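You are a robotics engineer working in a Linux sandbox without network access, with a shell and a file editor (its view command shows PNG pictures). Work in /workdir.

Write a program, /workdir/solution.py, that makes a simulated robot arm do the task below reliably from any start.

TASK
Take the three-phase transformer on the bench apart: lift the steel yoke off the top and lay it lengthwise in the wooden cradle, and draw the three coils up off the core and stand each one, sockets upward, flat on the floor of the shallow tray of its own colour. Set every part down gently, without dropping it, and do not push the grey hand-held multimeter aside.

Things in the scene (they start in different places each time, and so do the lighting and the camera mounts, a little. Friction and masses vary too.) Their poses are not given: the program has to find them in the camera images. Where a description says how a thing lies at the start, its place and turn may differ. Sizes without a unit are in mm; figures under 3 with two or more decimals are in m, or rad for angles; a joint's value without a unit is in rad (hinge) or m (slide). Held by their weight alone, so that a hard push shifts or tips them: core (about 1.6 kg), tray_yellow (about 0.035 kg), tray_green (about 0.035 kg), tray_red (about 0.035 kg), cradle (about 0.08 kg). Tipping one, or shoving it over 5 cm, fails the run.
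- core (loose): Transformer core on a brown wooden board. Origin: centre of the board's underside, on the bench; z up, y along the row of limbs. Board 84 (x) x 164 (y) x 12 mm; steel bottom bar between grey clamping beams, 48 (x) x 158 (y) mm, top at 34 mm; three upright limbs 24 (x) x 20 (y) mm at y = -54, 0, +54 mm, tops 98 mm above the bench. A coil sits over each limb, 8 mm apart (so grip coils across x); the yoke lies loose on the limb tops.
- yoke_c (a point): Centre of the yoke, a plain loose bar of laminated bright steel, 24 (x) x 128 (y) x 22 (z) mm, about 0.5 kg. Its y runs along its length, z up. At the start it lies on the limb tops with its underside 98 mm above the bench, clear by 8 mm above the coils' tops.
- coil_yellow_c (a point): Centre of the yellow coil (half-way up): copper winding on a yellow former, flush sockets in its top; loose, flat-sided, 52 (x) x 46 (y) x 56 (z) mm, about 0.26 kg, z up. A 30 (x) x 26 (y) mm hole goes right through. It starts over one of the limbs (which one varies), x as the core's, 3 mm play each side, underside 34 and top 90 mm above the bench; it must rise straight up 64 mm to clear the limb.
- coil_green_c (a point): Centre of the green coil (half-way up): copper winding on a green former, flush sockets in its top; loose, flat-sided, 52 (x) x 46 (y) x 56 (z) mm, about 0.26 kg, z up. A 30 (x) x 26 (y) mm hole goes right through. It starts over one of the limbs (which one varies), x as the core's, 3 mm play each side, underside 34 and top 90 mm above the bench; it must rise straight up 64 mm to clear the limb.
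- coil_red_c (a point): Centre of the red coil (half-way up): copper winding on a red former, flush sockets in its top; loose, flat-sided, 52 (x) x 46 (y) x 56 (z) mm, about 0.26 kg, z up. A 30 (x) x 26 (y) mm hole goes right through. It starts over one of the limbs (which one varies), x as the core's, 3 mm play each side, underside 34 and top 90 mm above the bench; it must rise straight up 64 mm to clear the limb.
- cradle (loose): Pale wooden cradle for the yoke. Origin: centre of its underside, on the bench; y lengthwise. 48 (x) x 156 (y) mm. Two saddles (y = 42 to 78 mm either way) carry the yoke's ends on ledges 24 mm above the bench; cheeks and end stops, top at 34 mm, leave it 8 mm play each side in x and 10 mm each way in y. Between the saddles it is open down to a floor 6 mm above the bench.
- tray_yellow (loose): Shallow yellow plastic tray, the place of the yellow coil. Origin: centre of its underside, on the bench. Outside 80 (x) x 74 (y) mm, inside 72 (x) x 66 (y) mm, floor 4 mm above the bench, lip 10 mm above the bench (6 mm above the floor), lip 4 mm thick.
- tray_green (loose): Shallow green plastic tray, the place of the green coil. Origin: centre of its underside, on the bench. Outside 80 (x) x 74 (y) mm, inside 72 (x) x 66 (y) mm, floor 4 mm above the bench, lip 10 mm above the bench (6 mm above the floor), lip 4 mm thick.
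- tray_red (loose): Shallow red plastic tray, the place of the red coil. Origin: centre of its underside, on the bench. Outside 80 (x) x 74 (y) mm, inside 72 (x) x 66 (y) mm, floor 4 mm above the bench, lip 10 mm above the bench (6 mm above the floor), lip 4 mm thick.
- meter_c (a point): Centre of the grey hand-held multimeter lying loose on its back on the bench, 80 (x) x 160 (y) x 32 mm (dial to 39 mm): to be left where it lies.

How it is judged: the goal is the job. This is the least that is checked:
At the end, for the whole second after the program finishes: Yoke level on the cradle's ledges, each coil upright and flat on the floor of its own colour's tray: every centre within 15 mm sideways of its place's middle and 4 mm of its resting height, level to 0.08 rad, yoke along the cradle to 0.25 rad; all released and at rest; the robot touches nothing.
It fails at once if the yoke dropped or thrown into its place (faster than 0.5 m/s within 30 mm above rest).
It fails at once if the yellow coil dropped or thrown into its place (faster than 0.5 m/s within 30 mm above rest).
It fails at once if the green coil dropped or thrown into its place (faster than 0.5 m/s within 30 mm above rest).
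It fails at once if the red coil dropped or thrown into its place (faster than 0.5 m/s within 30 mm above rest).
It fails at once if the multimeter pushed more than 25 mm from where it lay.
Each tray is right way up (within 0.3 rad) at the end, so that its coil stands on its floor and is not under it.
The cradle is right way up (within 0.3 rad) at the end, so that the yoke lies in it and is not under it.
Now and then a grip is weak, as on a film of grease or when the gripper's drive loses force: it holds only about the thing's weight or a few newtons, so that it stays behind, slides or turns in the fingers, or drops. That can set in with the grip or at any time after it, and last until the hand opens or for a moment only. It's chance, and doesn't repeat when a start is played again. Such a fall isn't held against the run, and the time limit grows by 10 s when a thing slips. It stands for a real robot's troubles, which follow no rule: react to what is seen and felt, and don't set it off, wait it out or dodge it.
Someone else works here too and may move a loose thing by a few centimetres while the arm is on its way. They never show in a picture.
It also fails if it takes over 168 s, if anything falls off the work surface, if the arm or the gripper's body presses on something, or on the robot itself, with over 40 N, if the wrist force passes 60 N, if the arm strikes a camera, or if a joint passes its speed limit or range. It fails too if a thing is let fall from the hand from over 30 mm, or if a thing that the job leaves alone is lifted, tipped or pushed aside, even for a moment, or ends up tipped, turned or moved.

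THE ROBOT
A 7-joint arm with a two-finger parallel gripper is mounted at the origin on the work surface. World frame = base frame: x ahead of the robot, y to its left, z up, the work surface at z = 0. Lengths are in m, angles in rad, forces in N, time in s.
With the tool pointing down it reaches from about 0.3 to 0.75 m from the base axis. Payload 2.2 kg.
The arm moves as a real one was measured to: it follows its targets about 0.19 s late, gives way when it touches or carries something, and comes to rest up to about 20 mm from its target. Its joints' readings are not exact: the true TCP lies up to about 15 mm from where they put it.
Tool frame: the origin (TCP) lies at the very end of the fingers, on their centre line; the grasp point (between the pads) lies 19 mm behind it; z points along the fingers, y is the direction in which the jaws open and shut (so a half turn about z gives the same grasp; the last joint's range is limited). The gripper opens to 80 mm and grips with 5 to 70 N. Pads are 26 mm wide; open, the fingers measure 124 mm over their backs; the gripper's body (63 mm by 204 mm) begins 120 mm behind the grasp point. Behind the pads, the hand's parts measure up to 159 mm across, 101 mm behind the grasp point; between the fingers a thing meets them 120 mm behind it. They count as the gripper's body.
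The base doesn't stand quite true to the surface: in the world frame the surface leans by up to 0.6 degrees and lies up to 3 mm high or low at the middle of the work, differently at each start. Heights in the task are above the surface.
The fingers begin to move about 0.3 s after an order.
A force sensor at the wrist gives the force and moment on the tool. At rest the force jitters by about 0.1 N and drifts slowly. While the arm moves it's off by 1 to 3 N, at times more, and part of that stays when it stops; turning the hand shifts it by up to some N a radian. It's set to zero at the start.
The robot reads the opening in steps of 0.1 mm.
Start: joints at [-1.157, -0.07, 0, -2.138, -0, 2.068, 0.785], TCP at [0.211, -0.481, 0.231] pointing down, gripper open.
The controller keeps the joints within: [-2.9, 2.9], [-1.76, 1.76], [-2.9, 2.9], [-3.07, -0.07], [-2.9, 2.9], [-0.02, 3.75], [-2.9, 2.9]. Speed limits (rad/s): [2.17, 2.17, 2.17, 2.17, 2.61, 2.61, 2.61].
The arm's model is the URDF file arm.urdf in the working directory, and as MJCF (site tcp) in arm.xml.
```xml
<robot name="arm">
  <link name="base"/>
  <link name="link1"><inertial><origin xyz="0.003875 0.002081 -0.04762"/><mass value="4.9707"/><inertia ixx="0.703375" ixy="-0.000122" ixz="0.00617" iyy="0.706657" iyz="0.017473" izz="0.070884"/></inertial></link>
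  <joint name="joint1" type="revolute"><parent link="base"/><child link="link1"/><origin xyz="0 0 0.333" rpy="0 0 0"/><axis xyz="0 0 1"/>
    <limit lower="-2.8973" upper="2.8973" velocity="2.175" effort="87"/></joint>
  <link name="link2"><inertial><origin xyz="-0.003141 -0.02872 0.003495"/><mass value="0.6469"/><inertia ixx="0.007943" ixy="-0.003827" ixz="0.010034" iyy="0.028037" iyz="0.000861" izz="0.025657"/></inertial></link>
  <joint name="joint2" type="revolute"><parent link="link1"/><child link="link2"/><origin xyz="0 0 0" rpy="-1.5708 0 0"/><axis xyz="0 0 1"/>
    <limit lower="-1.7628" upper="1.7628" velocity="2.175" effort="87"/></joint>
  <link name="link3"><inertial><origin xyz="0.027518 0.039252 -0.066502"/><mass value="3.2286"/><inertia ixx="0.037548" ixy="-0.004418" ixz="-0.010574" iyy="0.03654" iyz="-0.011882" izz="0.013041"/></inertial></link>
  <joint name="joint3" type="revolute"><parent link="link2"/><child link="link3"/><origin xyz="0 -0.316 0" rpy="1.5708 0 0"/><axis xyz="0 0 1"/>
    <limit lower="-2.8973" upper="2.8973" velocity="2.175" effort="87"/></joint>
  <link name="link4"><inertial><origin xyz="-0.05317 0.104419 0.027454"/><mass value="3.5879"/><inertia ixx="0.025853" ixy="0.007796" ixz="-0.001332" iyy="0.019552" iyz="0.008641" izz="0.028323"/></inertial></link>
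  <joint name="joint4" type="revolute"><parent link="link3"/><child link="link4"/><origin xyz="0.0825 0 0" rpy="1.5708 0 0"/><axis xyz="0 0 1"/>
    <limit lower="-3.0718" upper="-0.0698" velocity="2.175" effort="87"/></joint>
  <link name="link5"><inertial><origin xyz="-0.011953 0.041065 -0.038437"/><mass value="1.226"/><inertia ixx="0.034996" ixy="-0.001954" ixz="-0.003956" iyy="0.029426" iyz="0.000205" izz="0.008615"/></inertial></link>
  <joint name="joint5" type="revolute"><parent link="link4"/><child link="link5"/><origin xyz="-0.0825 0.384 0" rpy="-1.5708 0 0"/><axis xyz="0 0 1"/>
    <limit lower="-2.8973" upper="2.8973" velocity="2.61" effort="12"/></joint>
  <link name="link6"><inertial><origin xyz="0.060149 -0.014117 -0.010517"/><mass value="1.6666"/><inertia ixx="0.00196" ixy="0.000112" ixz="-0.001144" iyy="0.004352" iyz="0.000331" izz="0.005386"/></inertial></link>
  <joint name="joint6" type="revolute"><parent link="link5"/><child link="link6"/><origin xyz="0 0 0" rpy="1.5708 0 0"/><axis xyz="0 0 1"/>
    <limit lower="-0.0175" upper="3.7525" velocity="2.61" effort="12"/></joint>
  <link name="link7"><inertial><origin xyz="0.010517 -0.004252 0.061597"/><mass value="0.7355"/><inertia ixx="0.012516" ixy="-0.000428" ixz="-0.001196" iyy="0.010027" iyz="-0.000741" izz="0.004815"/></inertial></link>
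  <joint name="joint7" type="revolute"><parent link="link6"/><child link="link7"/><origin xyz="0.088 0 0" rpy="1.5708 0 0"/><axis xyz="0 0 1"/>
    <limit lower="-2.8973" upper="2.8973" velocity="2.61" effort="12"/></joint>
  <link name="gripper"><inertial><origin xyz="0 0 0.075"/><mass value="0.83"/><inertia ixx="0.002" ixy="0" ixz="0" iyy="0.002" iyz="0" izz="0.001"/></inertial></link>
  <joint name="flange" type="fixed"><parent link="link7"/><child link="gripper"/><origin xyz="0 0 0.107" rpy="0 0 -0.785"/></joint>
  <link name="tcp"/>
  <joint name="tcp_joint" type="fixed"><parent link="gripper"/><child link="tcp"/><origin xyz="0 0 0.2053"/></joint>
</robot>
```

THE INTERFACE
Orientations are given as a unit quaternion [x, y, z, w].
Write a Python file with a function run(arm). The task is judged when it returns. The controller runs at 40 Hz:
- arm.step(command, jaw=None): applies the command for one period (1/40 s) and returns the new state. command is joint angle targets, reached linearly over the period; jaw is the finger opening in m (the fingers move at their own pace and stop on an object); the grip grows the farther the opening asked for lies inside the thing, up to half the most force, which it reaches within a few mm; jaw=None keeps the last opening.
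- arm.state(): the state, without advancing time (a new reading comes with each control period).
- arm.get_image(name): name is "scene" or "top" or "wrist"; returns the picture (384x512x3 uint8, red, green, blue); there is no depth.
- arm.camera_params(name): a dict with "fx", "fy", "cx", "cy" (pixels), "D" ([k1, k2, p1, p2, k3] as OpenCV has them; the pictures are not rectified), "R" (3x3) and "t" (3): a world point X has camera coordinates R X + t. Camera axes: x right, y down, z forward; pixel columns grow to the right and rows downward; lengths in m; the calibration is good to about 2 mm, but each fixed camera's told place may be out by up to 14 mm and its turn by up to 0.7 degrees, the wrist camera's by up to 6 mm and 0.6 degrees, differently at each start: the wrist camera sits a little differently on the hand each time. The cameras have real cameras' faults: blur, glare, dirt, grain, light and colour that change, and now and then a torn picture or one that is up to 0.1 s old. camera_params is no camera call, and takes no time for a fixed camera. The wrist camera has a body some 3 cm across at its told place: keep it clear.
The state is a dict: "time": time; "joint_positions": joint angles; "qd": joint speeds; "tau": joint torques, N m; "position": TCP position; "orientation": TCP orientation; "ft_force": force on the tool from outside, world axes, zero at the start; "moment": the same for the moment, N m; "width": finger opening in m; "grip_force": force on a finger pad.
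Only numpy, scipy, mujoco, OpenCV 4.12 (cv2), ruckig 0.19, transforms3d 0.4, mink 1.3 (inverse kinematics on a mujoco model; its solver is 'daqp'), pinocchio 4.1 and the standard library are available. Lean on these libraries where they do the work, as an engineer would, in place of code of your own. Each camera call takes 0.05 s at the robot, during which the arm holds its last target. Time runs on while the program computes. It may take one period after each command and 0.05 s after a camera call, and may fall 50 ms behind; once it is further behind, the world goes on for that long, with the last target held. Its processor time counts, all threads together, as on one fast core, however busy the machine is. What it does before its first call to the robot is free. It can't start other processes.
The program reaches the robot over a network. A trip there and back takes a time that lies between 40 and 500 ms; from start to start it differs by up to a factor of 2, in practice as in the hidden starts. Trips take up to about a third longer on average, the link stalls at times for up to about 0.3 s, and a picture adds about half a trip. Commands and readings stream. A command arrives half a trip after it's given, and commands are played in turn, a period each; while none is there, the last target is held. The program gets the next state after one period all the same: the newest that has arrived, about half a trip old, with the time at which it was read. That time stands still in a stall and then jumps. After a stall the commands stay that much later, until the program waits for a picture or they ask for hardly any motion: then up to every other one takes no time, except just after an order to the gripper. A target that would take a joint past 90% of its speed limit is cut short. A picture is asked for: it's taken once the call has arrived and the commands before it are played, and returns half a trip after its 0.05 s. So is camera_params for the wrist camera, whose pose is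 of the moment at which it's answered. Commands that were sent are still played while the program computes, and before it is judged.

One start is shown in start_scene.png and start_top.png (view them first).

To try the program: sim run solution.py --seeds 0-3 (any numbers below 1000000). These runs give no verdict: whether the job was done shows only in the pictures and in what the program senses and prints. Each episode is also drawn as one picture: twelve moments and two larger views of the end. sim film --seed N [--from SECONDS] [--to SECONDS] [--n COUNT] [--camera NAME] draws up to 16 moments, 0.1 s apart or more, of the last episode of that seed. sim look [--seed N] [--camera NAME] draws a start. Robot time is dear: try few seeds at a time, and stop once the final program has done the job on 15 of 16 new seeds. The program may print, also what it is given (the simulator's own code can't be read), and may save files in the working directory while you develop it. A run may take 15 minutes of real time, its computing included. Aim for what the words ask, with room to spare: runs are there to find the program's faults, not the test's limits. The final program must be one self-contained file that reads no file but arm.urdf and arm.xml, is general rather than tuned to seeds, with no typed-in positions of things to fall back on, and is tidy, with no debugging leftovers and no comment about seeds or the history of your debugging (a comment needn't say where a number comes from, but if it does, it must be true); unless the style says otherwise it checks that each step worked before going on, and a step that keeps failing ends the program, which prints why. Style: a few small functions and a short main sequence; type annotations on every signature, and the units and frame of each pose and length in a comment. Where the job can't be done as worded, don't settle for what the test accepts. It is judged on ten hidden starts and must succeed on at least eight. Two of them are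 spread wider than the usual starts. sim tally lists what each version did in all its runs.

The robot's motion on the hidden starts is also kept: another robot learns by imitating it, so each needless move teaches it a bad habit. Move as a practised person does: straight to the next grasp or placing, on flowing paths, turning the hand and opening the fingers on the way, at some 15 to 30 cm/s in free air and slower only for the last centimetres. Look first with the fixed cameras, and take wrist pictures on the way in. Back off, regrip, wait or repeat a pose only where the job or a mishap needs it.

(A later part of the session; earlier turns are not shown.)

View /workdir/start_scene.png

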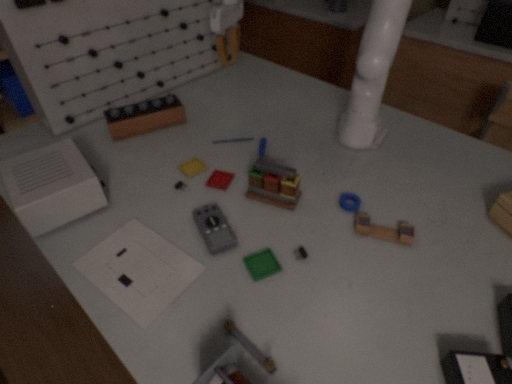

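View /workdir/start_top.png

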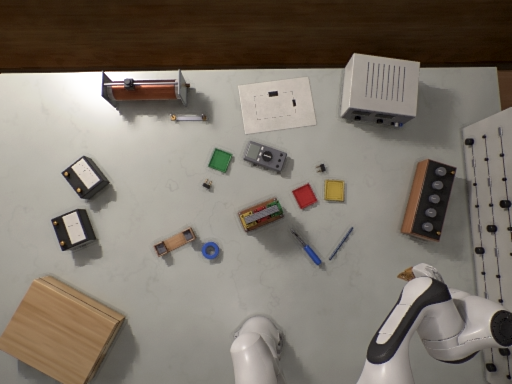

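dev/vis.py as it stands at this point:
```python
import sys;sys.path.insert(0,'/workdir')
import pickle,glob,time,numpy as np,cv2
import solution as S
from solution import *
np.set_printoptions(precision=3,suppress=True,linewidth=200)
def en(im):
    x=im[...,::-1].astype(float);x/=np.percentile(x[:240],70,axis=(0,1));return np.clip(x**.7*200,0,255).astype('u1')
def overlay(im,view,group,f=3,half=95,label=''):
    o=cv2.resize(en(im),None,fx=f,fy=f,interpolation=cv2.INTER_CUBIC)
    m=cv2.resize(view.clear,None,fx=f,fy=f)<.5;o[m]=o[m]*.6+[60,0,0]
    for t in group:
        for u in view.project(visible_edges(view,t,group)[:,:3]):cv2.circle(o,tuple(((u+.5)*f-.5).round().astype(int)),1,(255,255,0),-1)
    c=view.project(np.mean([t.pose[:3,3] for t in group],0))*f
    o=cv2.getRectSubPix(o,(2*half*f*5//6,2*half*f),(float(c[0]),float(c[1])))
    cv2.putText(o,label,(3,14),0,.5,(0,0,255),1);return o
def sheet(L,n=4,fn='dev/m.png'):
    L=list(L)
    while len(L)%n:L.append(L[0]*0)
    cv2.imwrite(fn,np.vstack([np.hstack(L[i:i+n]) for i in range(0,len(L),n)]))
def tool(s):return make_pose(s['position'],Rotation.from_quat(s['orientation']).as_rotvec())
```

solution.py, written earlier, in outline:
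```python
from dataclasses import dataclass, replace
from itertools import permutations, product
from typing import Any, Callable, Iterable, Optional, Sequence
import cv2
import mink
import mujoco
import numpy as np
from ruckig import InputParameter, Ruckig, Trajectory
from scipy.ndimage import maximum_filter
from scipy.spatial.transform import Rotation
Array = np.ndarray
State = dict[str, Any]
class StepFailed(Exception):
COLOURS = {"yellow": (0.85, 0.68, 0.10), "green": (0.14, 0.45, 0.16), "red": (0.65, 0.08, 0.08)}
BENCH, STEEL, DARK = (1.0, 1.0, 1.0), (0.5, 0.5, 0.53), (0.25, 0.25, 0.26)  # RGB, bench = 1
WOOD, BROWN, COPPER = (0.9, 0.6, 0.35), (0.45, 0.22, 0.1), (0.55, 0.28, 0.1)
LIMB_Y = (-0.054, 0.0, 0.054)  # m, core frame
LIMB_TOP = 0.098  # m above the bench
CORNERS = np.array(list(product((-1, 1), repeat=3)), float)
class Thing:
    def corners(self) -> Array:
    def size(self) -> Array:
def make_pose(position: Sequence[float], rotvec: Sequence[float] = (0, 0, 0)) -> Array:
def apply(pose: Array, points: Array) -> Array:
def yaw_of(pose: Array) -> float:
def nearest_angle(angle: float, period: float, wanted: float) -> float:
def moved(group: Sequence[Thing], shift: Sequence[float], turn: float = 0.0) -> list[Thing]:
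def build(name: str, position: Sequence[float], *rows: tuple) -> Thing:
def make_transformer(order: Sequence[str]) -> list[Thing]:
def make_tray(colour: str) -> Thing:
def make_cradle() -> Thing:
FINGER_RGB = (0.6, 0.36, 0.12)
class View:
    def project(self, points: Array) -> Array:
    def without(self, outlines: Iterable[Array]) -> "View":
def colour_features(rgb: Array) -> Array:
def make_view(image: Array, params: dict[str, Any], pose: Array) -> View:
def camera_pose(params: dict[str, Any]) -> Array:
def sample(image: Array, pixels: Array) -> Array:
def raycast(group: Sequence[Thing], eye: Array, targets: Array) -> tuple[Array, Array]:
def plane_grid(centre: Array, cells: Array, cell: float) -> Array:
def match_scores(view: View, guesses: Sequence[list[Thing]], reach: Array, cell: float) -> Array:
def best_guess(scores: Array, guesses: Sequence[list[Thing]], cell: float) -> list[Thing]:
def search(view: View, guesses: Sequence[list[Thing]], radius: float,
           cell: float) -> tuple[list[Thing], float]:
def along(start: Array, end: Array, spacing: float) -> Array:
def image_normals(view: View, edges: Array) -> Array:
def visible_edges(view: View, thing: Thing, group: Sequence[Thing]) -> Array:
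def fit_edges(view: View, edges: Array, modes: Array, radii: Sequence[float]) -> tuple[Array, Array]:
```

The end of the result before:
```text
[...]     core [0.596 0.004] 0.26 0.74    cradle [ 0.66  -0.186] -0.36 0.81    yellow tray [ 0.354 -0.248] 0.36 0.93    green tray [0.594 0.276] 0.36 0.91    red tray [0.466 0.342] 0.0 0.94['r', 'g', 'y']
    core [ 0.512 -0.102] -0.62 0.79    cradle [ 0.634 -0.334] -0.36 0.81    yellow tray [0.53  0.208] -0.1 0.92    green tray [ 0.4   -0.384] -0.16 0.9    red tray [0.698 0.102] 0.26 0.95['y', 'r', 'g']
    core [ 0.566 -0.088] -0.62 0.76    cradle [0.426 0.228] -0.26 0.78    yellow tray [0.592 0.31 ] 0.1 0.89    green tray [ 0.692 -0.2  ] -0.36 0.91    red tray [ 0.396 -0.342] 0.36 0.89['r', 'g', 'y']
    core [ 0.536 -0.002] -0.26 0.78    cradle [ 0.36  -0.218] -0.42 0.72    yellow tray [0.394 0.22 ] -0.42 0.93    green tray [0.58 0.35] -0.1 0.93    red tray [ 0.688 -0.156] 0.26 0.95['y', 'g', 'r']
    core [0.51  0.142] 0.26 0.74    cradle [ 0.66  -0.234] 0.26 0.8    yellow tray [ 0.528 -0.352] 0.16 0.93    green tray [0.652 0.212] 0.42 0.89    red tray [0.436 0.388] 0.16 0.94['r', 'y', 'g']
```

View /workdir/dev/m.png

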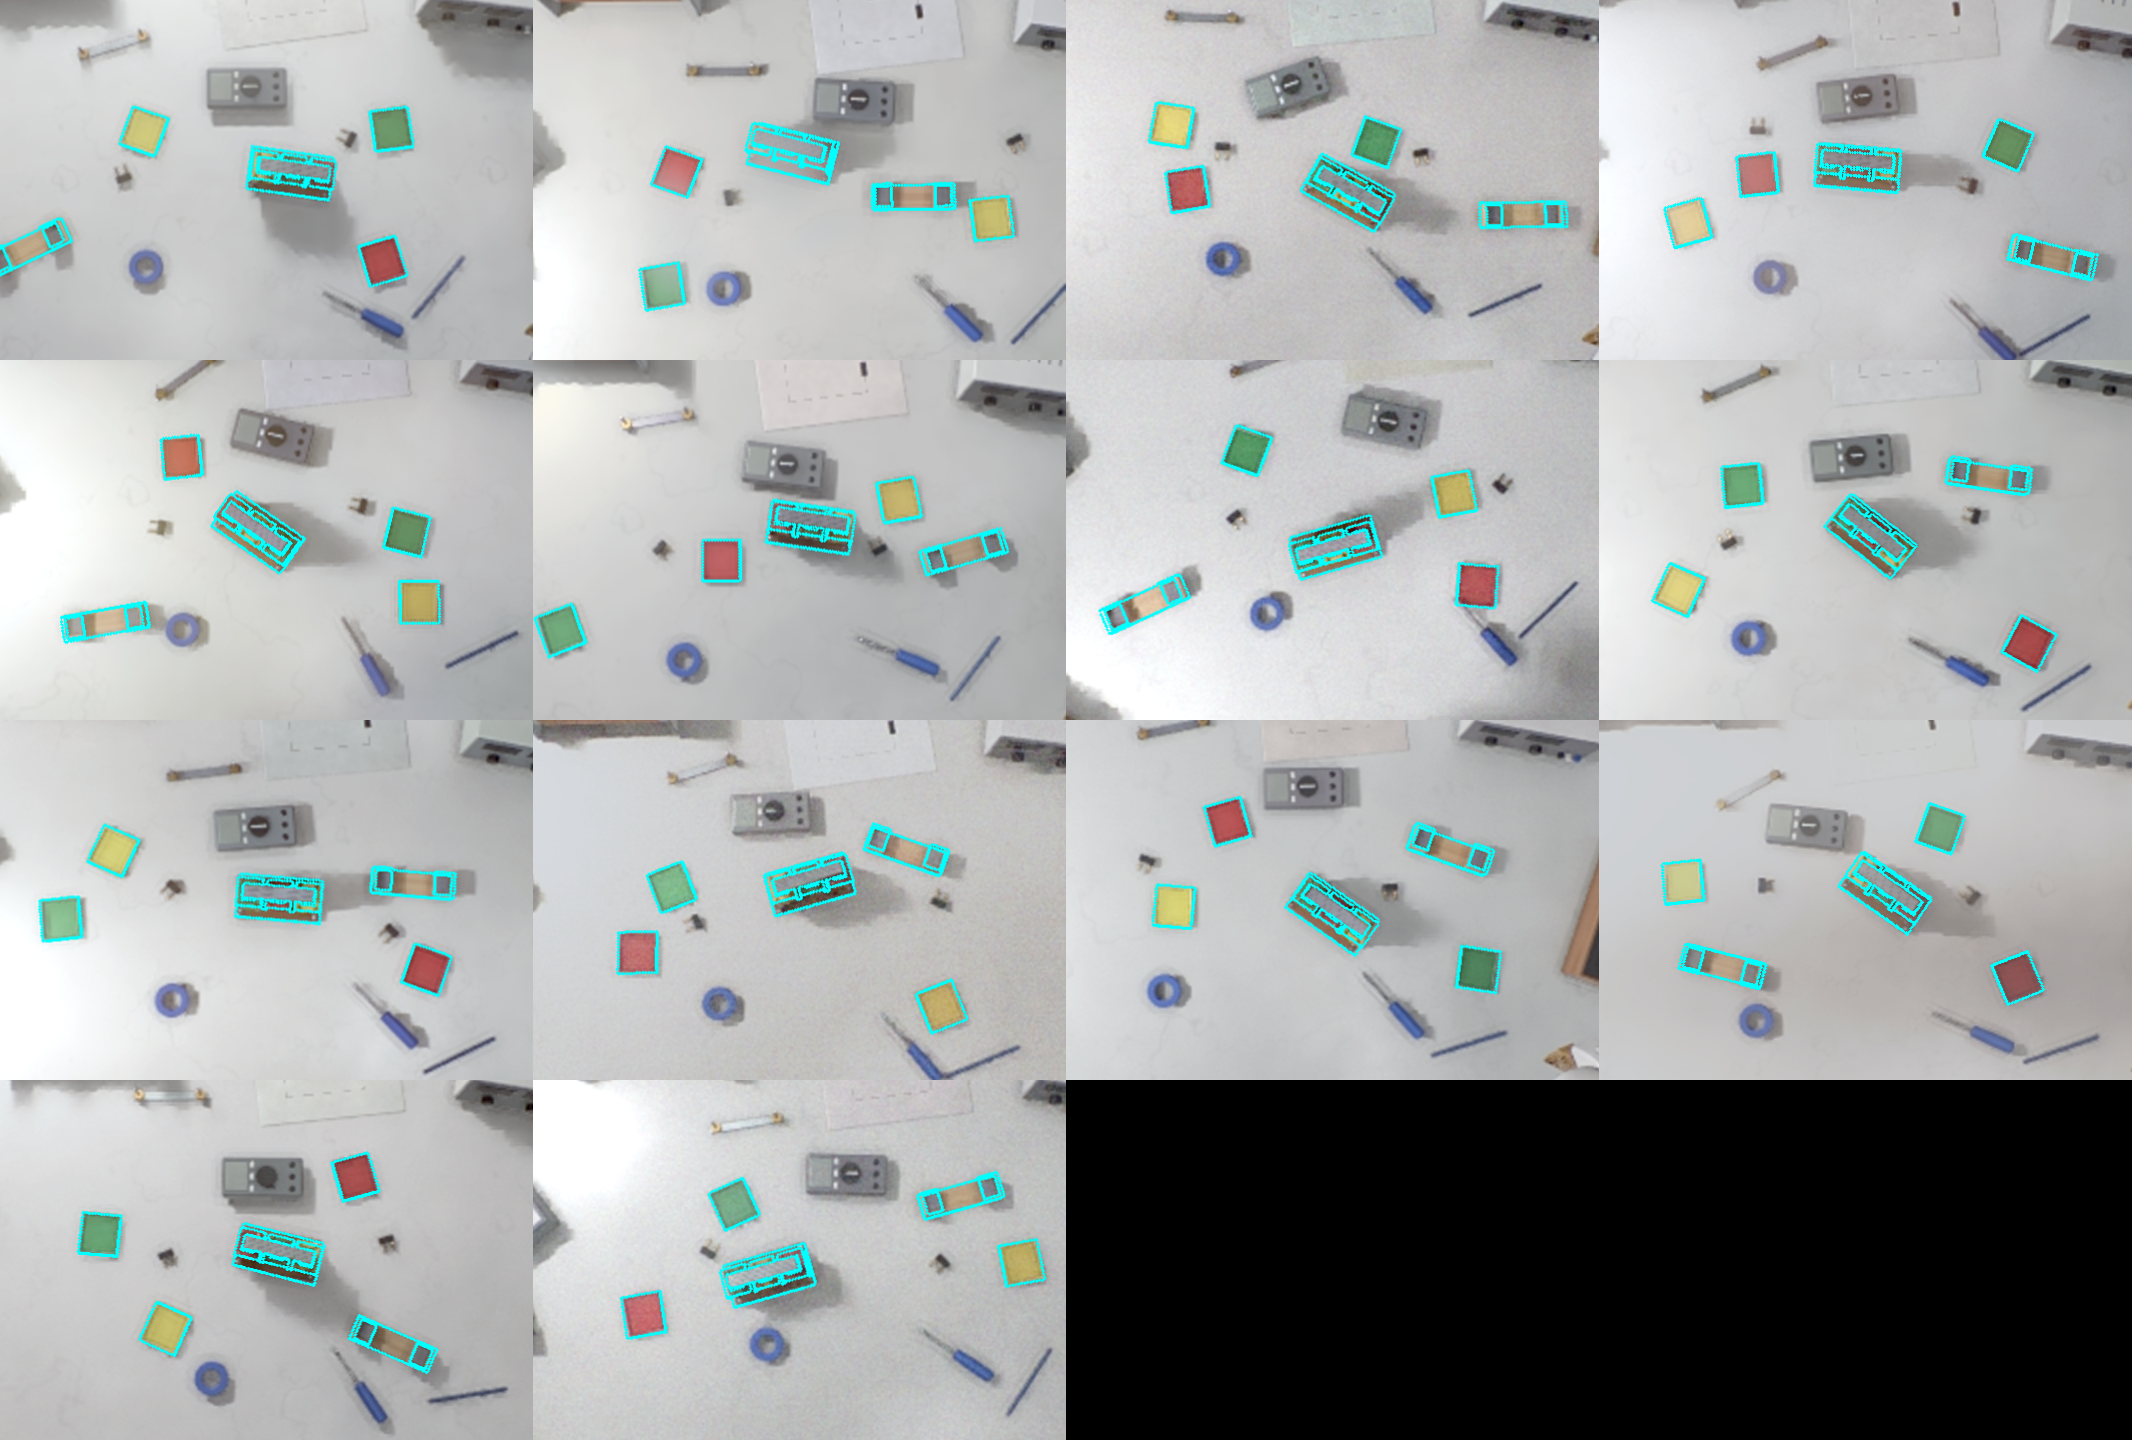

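```bash
cd /workdir; cat > dev/rec.py <<'E'
import sys,os,pickle,time,hashlib,traceback
sys.path.insert(0,'/workdir')
import numpy as np
import solution as S
np.set_printoptions(precision=1,suppress=True,linewidth=200)
class Rec:
    def __init__(s,a):s.a=a;s.steps=[];s.ims=[];s.fits=[]
    def state(s):return s.a.state()
    def camera_params(s,n):return s.a.camera_params(n)
    def step(s,q,j=None):
        st=s.a.step(q,j);s.steps.append((np.array(q),j,st,s.robot.hand.copy()));return st
    def get_image(s,n):
        im=s.a.get_image(n);s.ims.append((n,im,s.a.state(),len(s.steps),None if n=='wrist' else s.a.camera_params(n)));return im
def run(arm):
    r=Rec(arm)
    oi=S.Robot.__init__
    def init(self,a):r.robot=self;oi(self,a)
    S.Robot.__init__=init
    orf=S.refine
    def refine(view,group,*a,**k):
        g,q=orf(view,group,*a,**k)
        r.fits.append((len(r.ims)-1,view.pose,view.intrinsics,np.packbits(view.clear>.5),[(t.name,t.boxes,t.pose) for t in g],q,[t.pose for t in group]));return g,q
    S.refine=refine
    if hasattr(sys.modules[__name__],'hook'):hook(r)
    try:S.run(r)
    except Exception:traceback.print_exc(file=sys.stdout)
    tag=os.environ.get('SEED') or f"{time.strftime('%H%M%S')}_{os.getpid()}"
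    print('log',tag)
    pickle.dump((r.steps,r.ims,r.fits,r.robot.mount,r.robot.lens),open(f'/workdir/data/r{tag}.pkl','wb'))
E
cat > dev/show.py <<'E'
from vis import *
np.set_printoptions(precision=1)
steps,ims,fits,mount,lens=pickle.load(open(f'data/r{sys.argv[1]}.pkl','rb'))
L=[];last={}
for f in fits:last[(f[0],f[4][0][0])]=f
for (i,_),(i,pose,K,cl,g,q,pr) in last.items():
    v=View(None,np.unpackbits(cl).reshape(384,512).astype('f'),K,pose);g=[Thing(*t) for t in g];st=ims[i][2];h=steps[ims[i][3]-1][3]
    er=Rotation.from_matrix(tool(st)[:3,:3]@hand_pose(h)[:3,:3].T).as_rotvec()*1e3
    print(i,round(st['time'],1),'err',(st['position']-h[:3])*1e3,er,'q',round(q,2),[(t.name[:3],(t.pose[:3,3]*1e3).round(1).tolist(),round(yaw_of(t.pose),2)) for t in g][:5])
    L.append(overlay(ims[i][1],v,g,f=2,half=110,label=f"{i} t={st['time']:.1f} {g[0].name} {q:.2f}"))
sheet(L,5)
if len(sys.argv)>2:
    a,b,n=map(float,sys.argv[2:5])
    for k,(q,j,s,h) in enumerate(steps):
        if a<s['time']<b and k%n==0:print(round(s['time'],2),h[:3]*1e3,s['position']*1e3,s['ft_force'],round(j*1e3),round(s['width']*1e3,1),round(s['grip_force'],1))
E
sim run dev/rec.py --seeds 1-2
```

```text
seed 1: ran (45.83 s, 2.31 s of it while the program computed)
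  peaks (forces smoothed over 0.04 s; joint_speed as a share of its limit): {'wrist_N': 7.15, 'joint_speed': 0.48}
  printed:
    touch [-0.8  1.4  0.8] [-0.6 -0.8  5.7]
    touch [-0.3  0.4  0.5] [-0.3 -0.1  2.5]
    touch [-0.9  1.2  1.6] [-0.  -0.1  1.9]
    touch [-0.2  0.6  0.7] [-0.3  0.1  2.7]
    log 080154_5529
seed 2: ran (45.42 s, 2.32 s of it while the program computed)
  peaks (forces smoothed over 0.04 s; joint_speed as a share of its limit): {'wrist_N': 6.92, 'joint_speed': 0.45}; upsets: ['cradle was moved 19 mm at 8.9 s']
  printed:
    touch [0.5 1.4 4.5] [-0.2  0.4  2.1]
    touch [-0.3  0.8 10.6] [-0.1 -0.5  3.8]
    touch [0.1 0.9 1.8] [-0.3  0.1  2.5]
    touch [-0.2  1.1  3.4] [-0.7 -0.5  3.6]
    log 080150_5530
seed 1 drawn, picture: /workdir/pics/film_5_1.png
seed 2 drawn, picture: /workdir/pics/film_5_2.png
2 run
```

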